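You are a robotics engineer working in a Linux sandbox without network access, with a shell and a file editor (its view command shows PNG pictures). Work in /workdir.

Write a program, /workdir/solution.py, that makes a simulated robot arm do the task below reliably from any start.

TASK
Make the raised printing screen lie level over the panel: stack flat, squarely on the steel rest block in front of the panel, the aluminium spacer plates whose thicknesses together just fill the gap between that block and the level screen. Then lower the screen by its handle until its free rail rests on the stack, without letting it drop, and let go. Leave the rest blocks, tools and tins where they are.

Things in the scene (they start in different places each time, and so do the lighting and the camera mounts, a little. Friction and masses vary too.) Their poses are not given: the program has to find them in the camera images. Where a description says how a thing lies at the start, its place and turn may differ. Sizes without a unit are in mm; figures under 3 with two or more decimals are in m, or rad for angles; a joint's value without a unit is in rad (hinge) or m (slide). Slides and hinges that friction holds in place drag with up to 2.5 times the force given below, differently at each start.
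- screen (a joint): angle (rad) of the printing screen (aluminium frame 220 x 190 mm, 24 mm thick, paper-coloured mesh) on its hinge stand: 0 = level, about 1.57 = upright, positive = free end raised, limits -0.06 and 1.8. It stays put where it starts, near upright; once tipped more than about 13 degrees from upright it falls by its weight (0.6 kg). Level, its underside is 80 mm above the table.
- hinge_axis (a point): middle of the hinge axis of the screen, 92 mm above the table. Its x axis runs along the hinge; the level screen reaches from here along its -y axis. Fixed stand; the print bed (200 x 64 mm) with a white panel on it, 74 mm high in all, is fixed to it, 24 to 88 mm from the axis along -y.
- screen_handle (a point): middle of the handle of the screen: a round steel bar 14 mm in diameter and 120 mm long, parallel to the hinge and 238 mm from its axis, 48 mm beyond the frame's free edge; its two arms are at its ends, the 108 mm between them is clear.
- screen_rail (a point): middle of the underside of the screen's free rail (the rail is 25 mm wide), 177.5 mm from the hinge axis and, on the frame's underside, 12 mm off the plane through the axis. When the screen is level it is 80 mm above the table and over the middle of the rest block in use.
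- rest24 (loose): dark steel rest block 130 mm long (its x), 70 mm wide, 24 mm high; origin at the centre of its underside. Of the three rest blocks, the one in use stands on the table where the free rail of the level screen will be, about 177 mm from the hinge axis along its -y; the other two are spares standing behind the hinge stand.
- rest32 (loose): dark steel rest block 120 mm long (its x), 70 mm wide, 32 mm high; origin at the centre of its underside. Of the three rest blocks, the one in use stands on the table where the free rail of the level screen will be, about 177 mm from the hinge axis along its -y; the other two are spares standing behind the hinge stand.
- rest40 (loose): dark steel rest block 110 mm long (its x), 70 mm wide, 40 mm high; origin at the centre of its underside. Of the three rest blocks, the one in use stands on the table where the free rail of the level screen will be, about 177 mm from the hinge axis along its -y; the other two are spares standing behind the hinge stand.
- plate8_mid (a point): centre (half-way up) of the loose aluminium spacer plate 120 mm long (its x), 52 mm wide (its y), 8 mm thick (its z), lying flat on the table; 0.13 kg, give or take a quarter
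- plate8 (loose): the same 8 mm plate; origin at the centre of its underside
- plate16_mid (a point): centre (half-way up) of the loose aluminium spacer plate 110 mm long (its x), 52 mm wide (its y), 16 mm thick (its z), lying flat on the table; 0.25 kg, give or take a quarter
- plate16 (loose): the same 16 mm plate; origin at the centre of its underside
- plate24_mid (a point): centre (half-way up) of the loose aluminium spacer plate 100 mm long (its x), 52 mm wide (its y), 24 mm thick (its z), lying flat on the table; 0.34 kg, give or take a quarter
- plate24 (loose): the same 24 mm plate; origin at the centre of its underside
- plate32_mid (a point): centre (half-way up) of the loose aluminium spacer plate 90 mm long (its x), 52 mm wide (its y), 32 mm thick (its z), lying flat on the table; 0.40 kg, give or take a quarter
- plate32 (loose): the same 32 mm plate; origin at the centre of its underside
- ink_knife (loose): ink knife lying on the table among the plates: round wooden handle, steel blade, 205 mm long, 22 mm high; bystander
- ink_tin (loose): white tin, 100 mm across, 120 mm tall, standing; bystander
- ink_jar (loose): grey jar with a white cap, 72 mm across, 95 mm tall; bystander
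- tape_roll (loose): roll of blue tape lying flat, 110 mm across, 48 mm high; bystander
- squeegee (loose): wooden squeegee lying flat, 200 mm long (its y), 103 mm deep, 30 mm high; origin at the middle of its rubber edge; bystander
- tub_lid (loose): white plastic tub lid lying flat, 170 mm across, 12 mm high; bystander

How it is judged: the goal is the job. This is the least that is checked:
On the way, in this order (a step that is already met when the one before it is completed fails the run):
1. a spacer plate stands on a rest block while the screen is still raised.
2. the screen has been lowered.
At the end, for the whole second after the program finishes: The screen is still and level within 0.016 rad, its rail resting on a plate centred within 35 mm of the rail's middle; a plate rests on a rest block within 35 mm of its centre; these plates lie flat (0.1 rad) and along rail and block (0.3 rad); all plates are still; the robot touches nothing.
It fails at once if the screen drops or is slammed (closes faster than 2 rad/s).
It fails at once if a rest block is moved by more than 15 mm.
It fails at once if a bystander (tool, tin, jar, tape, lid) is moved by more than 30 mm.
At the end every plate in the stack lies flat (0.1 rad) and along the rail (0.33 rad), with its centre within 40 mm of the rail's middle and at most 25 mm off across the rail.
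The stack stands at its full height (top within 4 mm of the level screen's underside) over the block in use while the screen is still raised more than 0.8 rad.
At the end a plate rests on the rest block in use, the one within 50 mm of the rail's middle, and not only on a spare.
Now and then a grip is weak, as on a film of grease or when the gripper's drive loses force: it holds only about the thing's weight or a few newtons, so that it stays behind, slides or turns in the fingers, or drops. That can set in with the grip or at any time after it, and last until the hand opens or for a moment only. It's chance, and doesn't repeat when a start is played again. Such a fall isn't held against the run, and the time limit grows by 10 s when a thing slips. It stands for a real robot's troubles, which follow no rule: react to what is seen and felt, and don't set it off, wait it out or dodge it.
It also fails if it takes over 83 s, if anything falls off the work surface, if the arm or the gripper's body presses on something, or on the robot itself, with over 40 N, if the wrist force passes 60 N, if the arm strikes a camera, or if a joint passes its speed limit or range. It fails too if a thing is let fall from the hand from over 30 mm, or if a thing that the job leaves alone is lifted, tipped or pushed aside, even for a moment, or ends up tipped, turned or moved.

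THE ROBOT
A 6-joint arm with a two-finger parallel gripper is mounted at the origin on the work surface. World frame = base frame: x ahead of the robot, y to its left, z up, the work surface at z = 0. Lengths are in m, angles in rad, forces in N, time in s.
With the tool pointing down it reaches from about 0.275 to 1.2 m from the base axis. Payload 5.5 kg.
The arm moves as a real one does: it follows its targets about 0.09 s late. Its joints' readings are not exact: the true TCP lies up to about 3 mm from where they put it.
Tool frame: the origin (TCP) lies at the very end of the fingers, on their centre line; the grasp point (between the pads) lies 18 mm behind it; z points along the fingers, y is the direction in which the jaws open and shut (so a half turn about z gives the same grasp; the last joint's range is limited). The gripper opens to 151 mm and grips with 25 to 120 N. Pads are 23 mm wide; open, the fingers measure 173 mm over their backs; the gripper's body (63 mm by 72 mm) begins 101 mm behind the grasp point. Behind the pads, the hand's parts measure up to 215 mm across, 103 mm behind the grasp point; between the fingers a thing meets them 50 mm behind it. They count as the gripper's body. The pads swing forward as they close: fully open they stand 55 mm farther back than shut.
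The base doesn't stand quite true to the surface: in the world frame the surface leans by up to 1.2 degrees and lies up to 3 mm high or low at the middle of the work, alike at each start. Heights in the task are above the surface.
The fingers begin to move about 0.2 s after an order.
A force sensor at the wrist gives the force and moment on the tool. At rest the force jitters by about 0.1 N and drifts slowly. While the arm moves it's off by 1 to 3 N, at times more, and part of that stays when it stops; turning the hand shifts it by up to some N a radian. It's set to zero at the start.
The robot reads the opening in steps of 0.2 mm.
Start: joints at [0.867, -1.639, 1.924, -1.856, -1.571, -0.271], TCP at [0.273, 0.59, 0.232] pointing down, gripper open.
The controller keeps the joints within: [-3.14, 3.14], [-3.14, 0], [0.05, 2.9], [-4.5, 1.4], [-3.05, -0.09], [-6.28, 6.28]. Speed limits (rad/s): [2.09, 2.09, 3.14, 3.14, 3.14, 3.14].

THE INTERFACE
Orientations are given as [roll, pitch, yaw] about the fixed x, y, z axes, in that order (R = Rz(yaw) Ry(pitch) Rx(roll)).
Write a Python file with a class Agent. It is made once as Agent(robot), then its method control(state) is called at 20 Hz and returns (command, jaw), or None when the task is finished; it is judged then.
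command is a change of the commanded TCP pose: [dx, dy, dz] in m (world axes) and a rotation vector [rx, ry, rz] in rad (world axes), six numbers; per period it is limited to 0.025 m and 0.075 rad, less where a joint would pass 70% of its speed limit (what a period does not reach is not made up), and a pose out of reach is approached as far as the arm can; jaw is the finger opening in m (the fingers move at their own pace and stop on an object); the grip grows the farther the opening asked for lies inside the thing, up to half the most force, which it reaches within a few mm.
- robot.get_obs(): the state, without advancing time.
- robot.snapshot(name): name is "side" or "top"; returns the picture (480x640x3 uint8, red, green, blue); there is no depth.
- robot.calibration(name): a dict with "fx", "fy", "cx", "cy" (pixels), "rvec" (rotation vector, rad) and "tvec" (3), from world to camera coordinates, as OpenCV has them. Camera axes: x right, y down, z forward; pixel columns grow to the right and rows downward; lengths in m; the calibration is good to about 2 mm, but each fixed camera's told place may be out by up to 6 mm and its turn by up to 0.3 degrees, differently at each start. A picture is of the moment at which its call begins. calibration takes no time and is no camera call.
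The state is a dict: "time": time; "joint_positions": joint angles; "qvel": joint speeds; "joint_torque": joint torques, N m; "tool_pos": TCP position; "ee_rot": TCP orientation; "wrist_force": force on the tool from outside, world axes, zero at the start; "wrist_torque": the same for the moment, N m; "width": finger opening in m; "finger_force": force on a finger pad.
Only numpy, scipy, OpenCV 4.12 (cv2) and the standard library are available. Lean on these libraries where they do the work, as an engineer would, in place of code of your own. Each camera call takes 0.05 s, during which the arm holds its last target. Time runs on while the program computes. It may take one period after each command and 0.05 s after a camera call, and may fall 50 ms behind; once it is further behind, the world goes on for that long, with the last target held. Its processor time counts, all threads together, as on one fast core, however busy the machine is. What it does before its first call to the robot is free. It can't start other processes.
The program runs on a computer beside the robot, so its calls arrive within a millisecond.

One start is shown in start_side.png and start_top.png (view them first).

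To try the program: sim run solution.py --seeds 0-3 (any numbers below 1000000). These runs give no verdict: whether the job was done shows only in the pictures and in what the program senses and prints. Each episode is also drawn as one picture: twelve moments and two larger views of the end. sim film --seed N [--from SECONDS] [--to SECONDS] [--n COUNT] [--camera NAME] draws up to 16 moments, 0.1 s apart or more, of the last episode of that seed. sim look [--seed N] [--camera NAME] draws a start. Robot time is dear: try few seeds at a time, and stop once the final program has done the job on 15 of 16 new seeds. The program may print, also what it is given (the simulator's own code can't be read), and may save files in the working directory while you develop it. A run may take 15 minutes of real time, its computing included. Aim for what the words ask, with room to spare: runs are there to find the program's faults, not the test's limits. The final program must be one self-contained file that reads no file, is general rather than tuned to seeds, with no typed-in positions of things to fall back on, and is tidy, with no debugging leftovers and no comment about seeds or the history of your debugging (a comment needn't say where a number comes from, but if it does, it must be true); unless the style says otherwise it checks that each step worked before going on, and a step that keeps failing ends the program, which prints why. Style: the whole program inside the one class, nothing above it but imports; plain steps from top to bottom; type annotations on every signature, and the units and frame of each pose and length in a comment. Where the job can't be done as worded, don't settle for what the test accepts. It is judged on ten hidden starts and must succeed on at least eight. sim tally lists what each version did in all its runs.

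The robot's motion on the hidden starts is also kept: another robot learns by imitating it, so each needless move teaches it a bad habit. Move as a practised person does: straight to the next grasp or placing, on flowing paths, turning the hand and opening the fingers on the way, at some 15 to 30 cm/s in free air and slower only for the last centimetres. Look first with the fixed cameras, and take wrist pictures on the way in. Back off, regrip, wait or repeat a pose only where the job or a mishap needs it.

View /workdir/start_side.png

View /workdir/start_top.png

```bash
cd /workdir; ls -la; sim --help; which sim; python3 -c "import cv2,scipy;print(cv2.__version__,scipy.__version__)"; nproc
```

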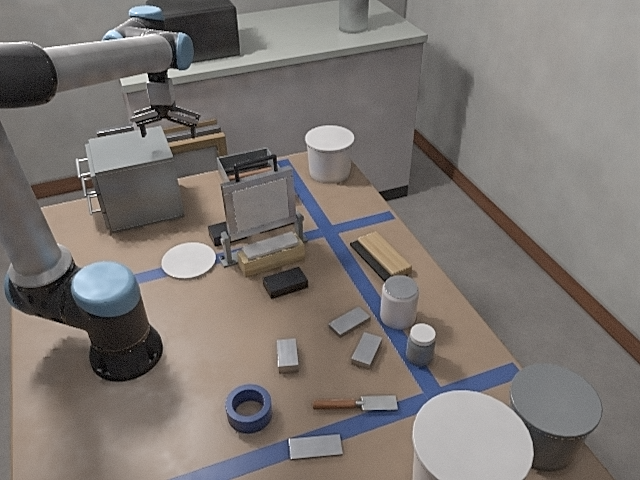

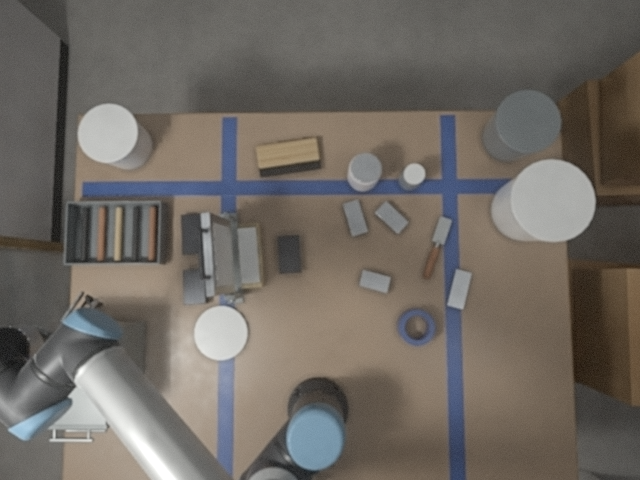

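```text
total 864
drwxr-xr-x  3 agent agent   4096 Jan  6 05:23 .
drwxr-xr-x 23 root  root    4096 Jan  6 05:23 ..
drwxr-xr-x  2 agent agent   4096 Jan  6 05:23 pics
-rw-r--r--  1 agent agent 466502 Jan  1  1970 start_side.png
-rw-r--r--  1 agent agent 404764 Jan  1  1970 start_top.png
usage: sim [-h] {run,look,film,tally} ...

positional arguments:
  {run,look,film,tally}

options:
  -h, --help            show this help message and exit
/bin/sim
4.12.0 1.16.1
4
```

```bash
cd /workdir; ls pics; for c in run look film tally; do sim $c --help; done; python3 -c "import matplotlib; print('mpl')"; pip list 2>/dev/null | head -30
```

```text
usage: sim run [-h] [--seeds SEEDS] [--film] program

positional arguments:
  program

options:
  -h, --help     show this help message and exit
  --seeds SEEDS
  --film
usage: sim look [-h] [--seed SEED] [--camera CAMERA]

options:
  -h, --help       show this help message and exit
  --seed SEED
  --camera CAMERA
usage: sim film [-h] [--seed SEED] [--from START] [--to STOP] [--n N]
                [--camera CAMERA]

options:
  -h, --help       show this help message and exit
  --seed SEED
  --from START
  --to STOP
  --n N
  --camera CAMERA
usage: sim tally [-h] [program]

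positional arguments:
  program

options:
  -h, --help  show this help message and exit
Traceback (most recent call last):
  File "<string>", line 1, in <module>
    import matplotlib; print('mpl')
    ^^^^^^^^^^^^^^^^^
ModuleNotFoundError: No module named 'matplotlib'
```

```bash
cd /workdir; mkdir -p cap; cat > cap.py <<'E'
import numpy as np, cv2, pickle, os, glob
class Agent:
    def __init__(s, robot):
        s.r=robot
    def control(s, st):
        d={'st':st}
        for c in ('side','top'):
            d[c]=[s.r.snapshot(c) for _ in range(4)]; d[c+'_cal']=s.r.calibration(c)
        n=len(glob.glob('/workdir/cap/*.pkl'))
        pickle.dump(d,open(f'/workdir/cap/{n}.pkl','wb'))
        print(n,d['side_cal'],d['top_cal'],st)
        return None
E
time sim run cap.py --seeds 0-1; ls cap pics
```

```text
seed 0: ran (1.7 s)
  peaks (forces smoothed over 0.04 s; joint_speed as a share of its limit): {'wrist_N': 0.03, 'joint_speed': 0.0}
  printed:
    1 {'fx': 600.472576363345, 'fy': 600.472576363345, 'cx': 311.32700314182074, 'cy': 253.08925955745966, 'rvec': array([ 2.26244909, -0.37050231,  0.17075681]), 'tvec': array([-0.50353226,  0.24399053,  1.63444204])} {'fx': 441.0864493937596, 'fy': 441.0864493937596, 'cx': 320.1730909256766, 'cy': 237.73348686373768, 'rvec': array([ 2.18690689, -2.2015851 ,  0.09422946]), 'tvec': array([-0.02766957,  0.53507234,  1.38530983])} {'time': 0.0, 'joint_positions': array([ 0.86697181, -1.63871564,  1.9242539 , -1.85628941, -1.57079869,
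           -0.27107348]), 'qvel': array([ 2.20659581e-04, -1.98356284e-04, -6.99650992e-04,  2.87475403e-04,
           -8.55064563e-04,  5.08165488e-05]), 'joint_torque': array([-5.23818060e-01, -3.86550664e+01, -4.75049622e+01, -4.59191415e+00,
            1.63354063e-02,  2.99495934e-03]), 'tool_pos': array([0.27262439, 0.59004478, 0.2319834 ]), 'ee_rot': array([-3.14158284e+00,  4.41647303e-05,  1.13804529e+00]), 'wrist_force': array([0., 0., 0.]), 'wrist_torque': array([-8.97813769e-05, -1.26325266e-03,  7.64154669e-04]), 'finger_force': 0.0, 'width': 0.15078}
seed 1: ran (1.7 s)
  peaks (forces smoothed over 0.04 s; joint_speed as a share of its limit): {'wrist_N': 0.03, 'joint_speed': 0.0}
  printed:
    0 {'fx': 600.472576363345, 'fy': 600.472576363345, 'cx': 311.32700314182074, 'cy': 253.08925955745966, 'rvec': array([ 2.26408522, -0.41307399,  0.15116577]), 'tvec': array([-0.48956553,  0.26600155,  1.63637243])} {'fx': 441.0864493937596, 'fy': 441.0864493937596, 'cx': 320.1730909256766, 'cy': 237.73348686373768, 'rvec': array([ 2.1667504 , -2.21030483,  0.0998767 ]), 'tvec': array([-0.00724609,  0.52988335,  1.40423465])} {'time': 0.0, 'joint_positions': array([ 0.86700597, -1.63868434,  1.92420627, -1.85632341, -1.57078905,
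           -0.27098314]), 'qvel': array([-1.92684572e-04,  9.30225162e-05, -6.11491810e-04,  5.11368161e-04,
            2.95143191e-04,  5.72361947e-04]), 'joint_torque': array([-5.22227865e-01, -3.86646822e+01, -4.75013328e+01, -4.59082513e+00,
            2.44386830e-02,  6.89050069e-03]), 'tool_pos': array([0.2726284 , 0.59008852, 0.23199968]), 'ee_rot': array([-3.14158702e+00, -6.90896561e-06,  1.13798911e+00]), 'wrist_force': array([0., 0., 0.]), 'wrist_torque': array([0.01464182, 0.00976065, 0.0055172 ]), 'finger_force': 0.0, 'width': 0.15078}
2 run
cap:
0.pkl
1.pkl

pics:

real	0m3.643s
user	0m0.029s
sys	0m0.000s
```

```bash
cd /workdir; rm cap/*; cat > cap.py <<'E'
import numpy as np, cv2, pickle, os, glob
class Agent:
    def __init__(s, robot):
        s.r=robot
    def control(s, st):
        d={'st':st}
        for c in ('side','top'):
            d[c]=[s.r.snapshot(c) for _ in range(3)]; d[c+'_cal']=s.r.calibration(c)
        n='t%d'%(abs(d['top_cal']['tvec'][0])*1e9)
        pickle.dump(d,open(f'/workdir/cap/{n}.pkl','wb'))
        print('FILE',n)
        return None
E
cat > capt.sh <<'E'
sim run cap.py --seeds $1 | awk '/^seed/{s=$2; sub(":","",s)} /FILE/{system("mv cap/"$2".pkl cap/"s".pkl")}'
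E
bash capt.sh 0-15; ls cap pics; python3 - <<'E'
import pickle,cv2,numpy as np
for c in('top','side'):
  for k in range(2):
    ims=[pickle.load(open(f'cap/{i+6*k}.pkl','rb'))[c][0][:,:,::-1] for i in range(6)]
    cv2.imwrite(f'm_{c}{k}.png',np.vstack([np.hstack(ims[:3]),np.hstack(ims[3:])]))
E
```

View /workdir/m_top0.png

View /workdir/m_side0.png

View /workdir/m_top1.png

```text
cap:
0.pkl
1.pkl
10.pkl
11.pkl
12.pkl
13.pkl
14.pkl
15.pkl
2.pkl
3.pkl
4.pkl
5.pkl
6.pkl
7.pkl
8.pkl
9.pkl

pics:
```

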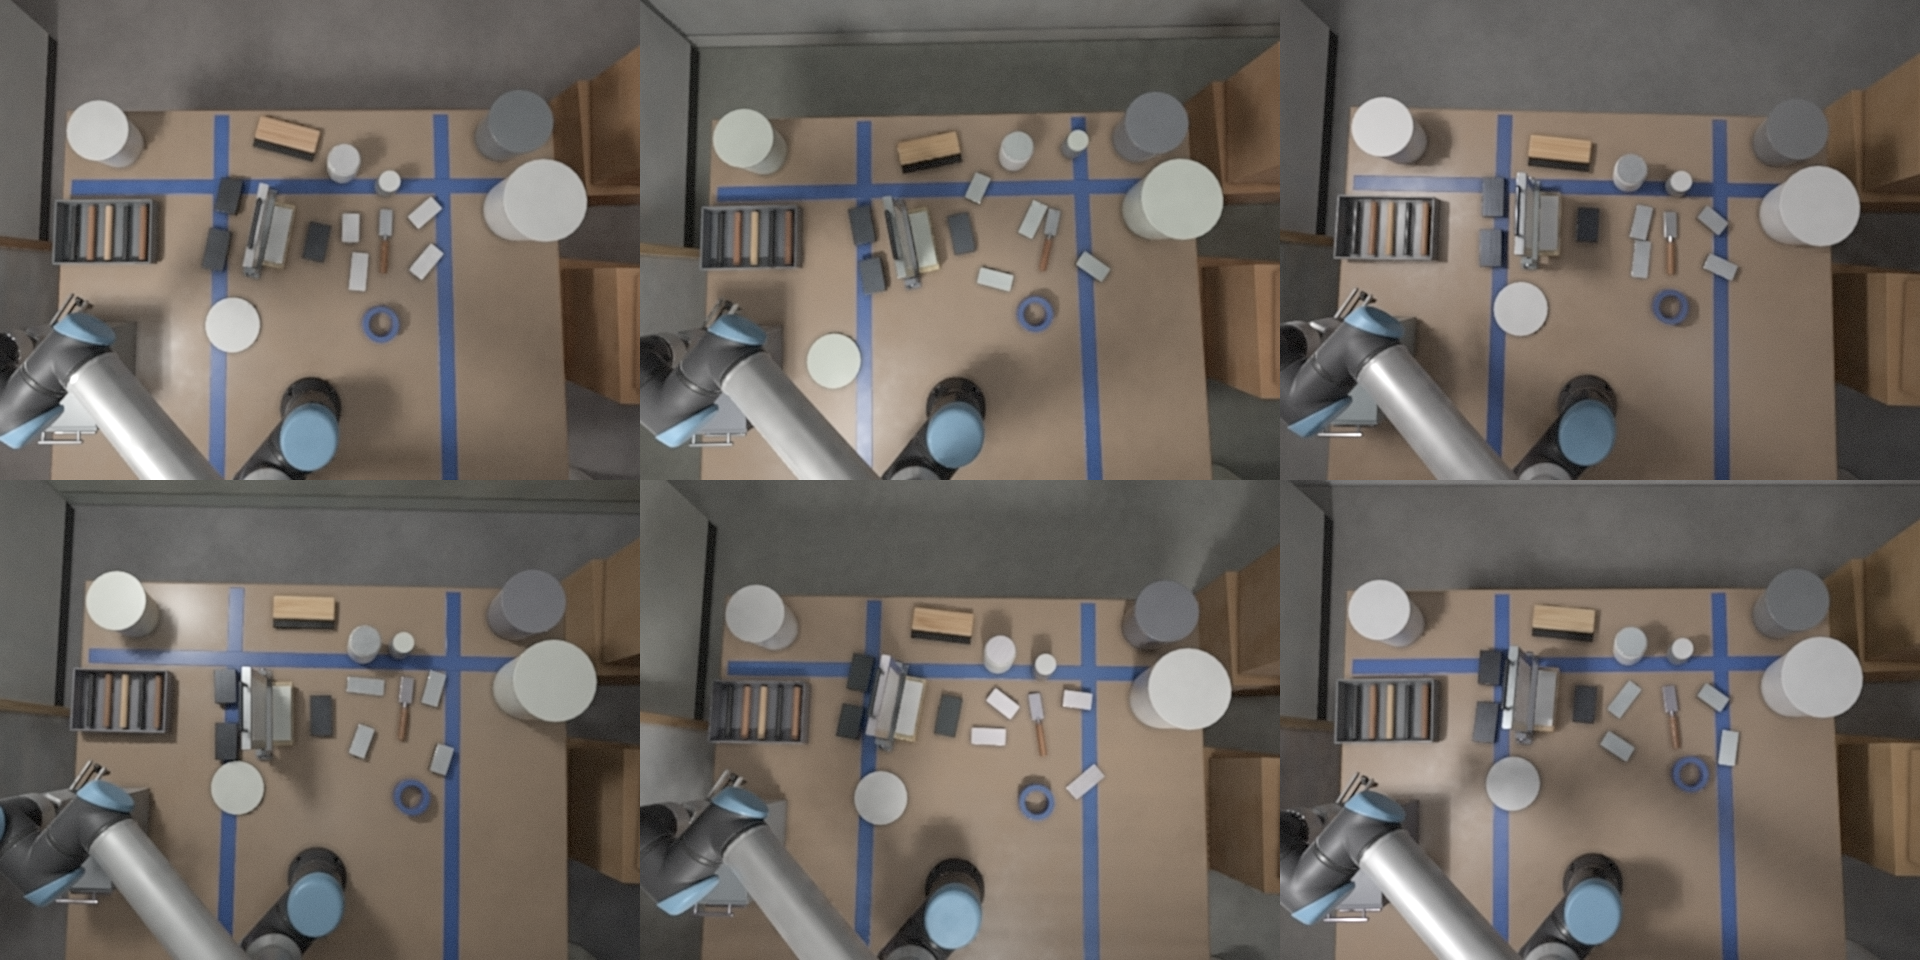

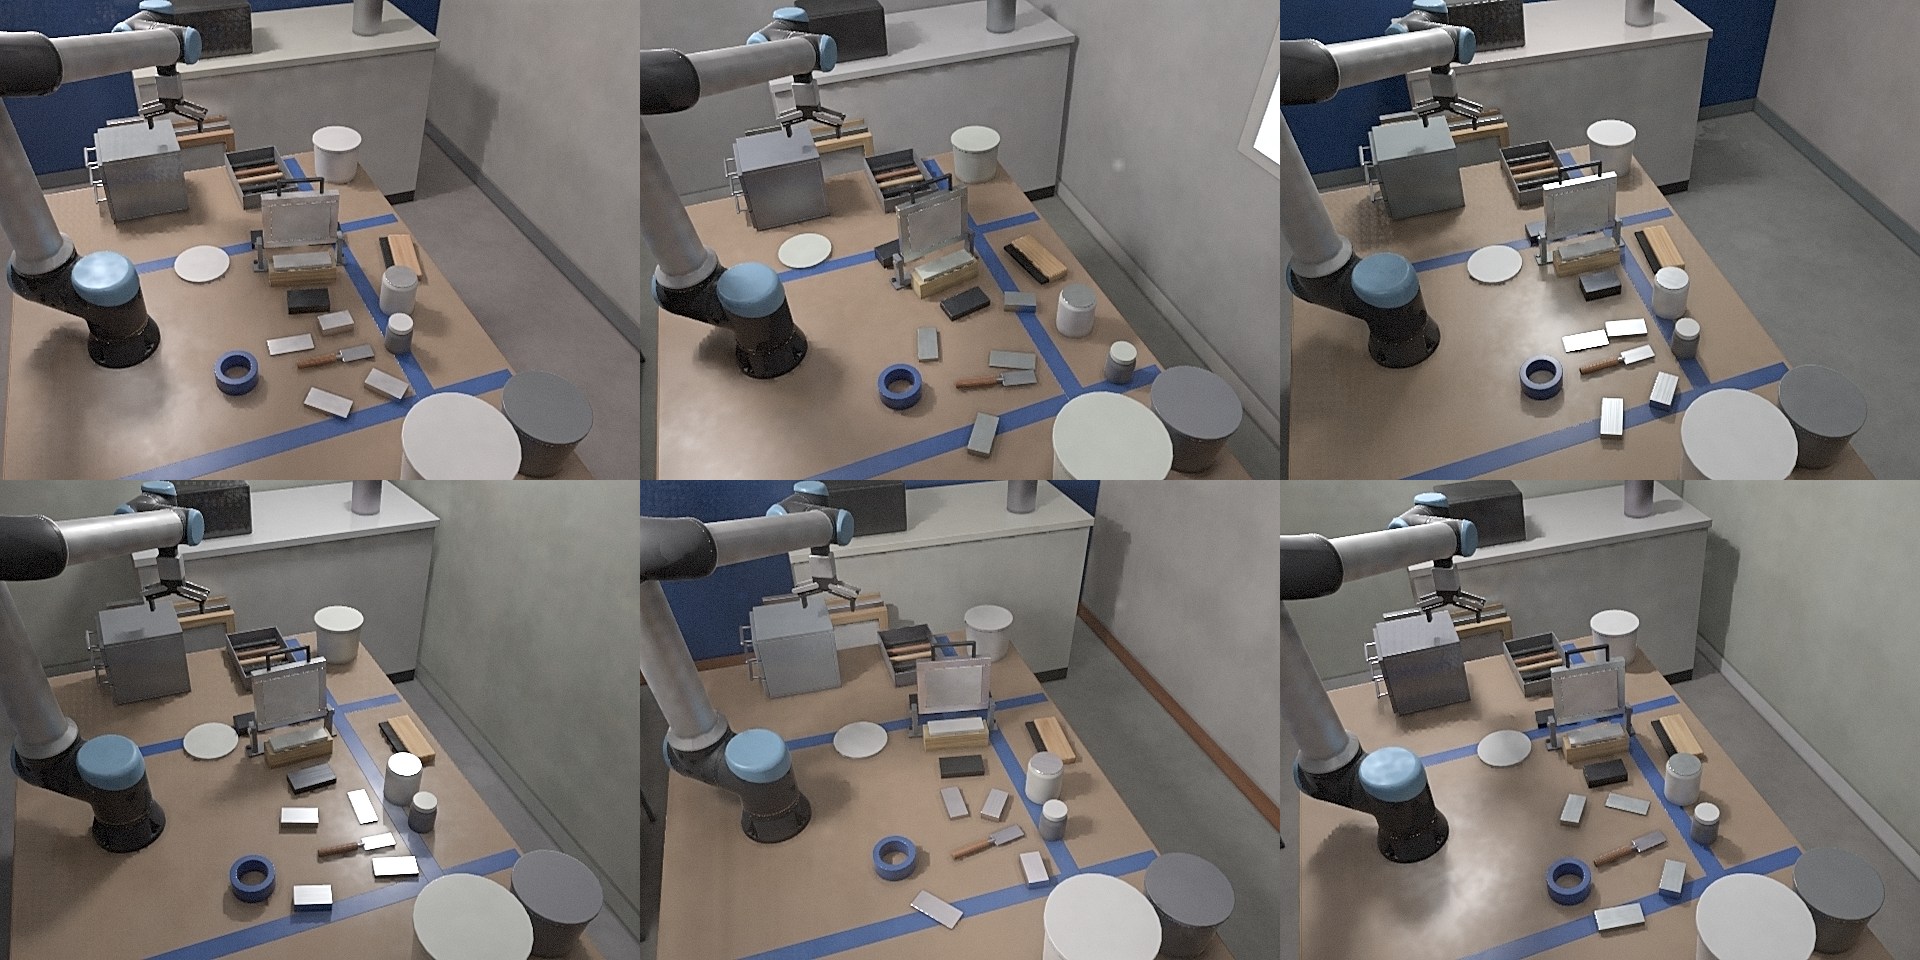

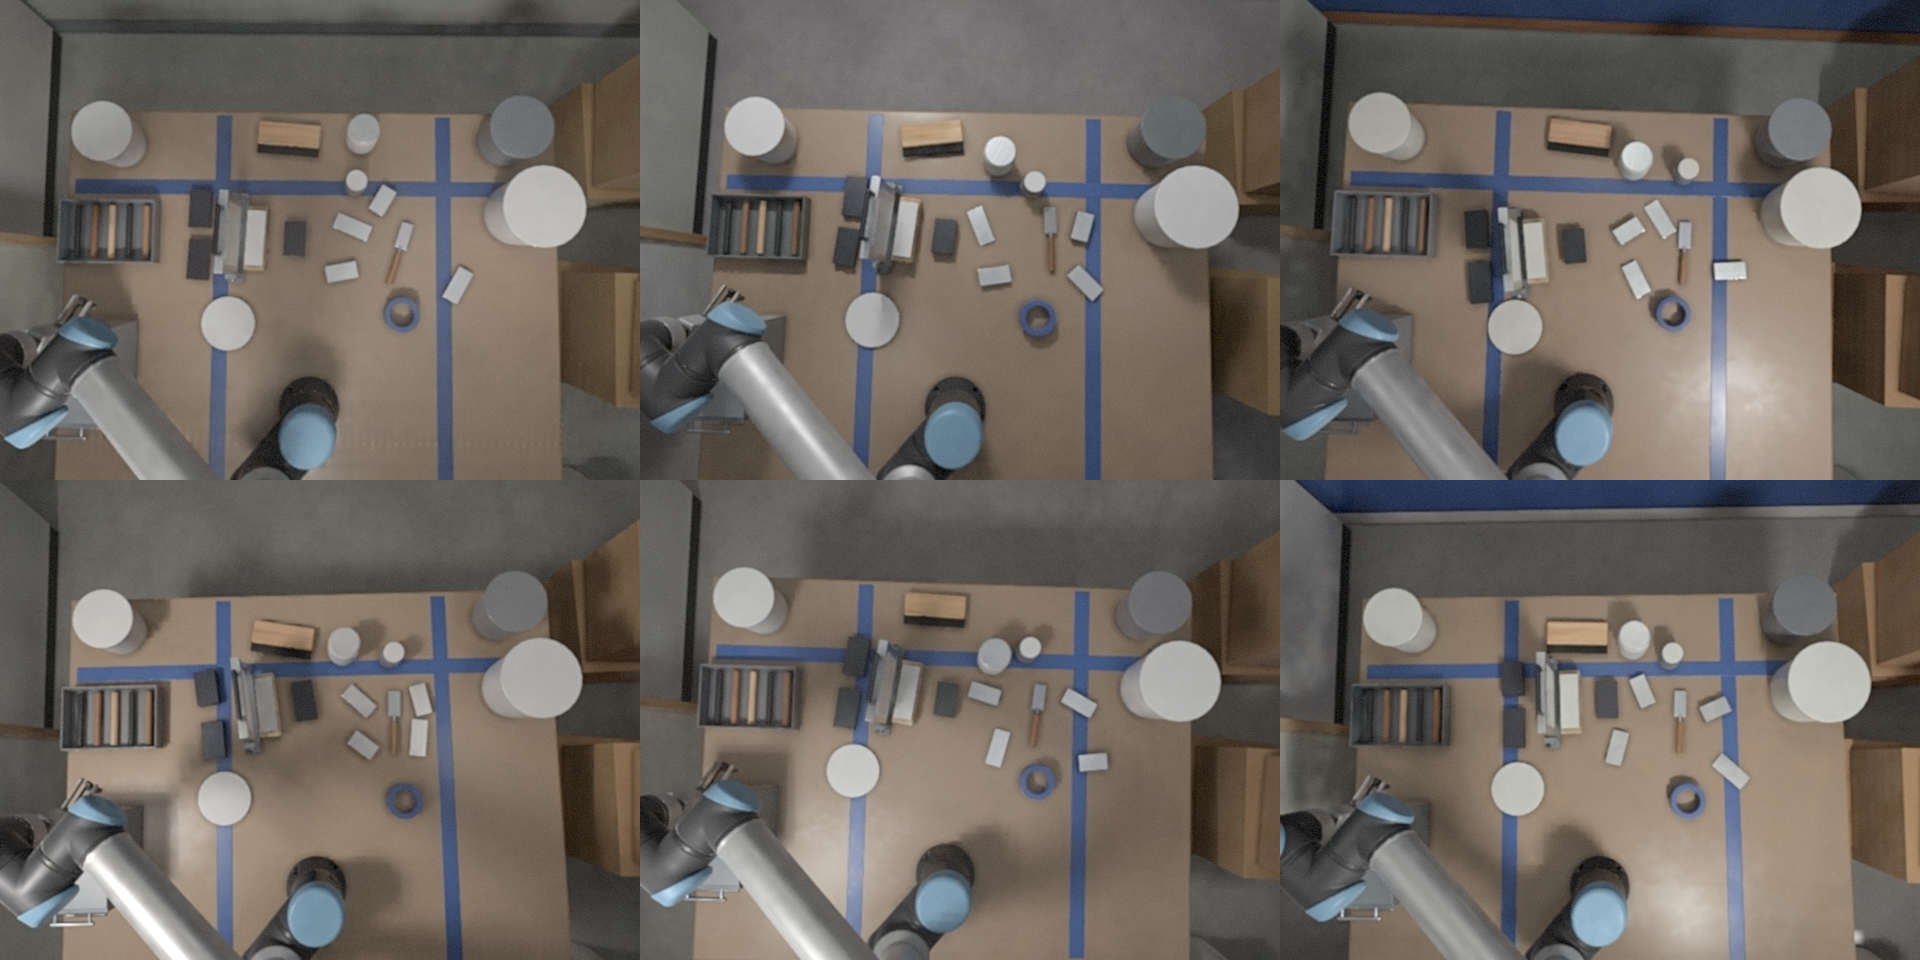

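```bash
cd /workdir; python3 - <<'E'
import pickle,cv2,numpy as np
def L(i,c): return np.mean(pickle.load(open(f'cap/{i}.pkl','rb'))[c],0).astype(np.uint8)[:,:,::-1]
z=lambda a,f: cv2.resize(a,None,fx=f,fy=f,interpolation=cv2.INTER_CUBIC)
cv2.imwrite('a.png',np.vstack([np.hstack([z(L(i,'side')[150:330,200:380],5) for i in p]) for p in((0,1),(3,4))]))
cv2.imwrite('b.png',np.vstack([z(L(i,'top')[160:320,170:490],5) for i in (0,2)]))
d=pickle.load(open('cap/0.pkl','rb'))
for c in('top','side'):
  k=d[c+'_cal'];R=cv2.Rodrigues(k['rvec'])[0];print(-R.T@k['tvec'], np.std(np.array(d[c],float),0).mean())
E
```

View /workdir/a.png

View /workdir/b.png

```text
[ 0.43801448 -0.00742649  1.41923906] 1.6441716745737156
[ 0.13245257 -1.17713164  1.25749526] 2.203563284811319
```

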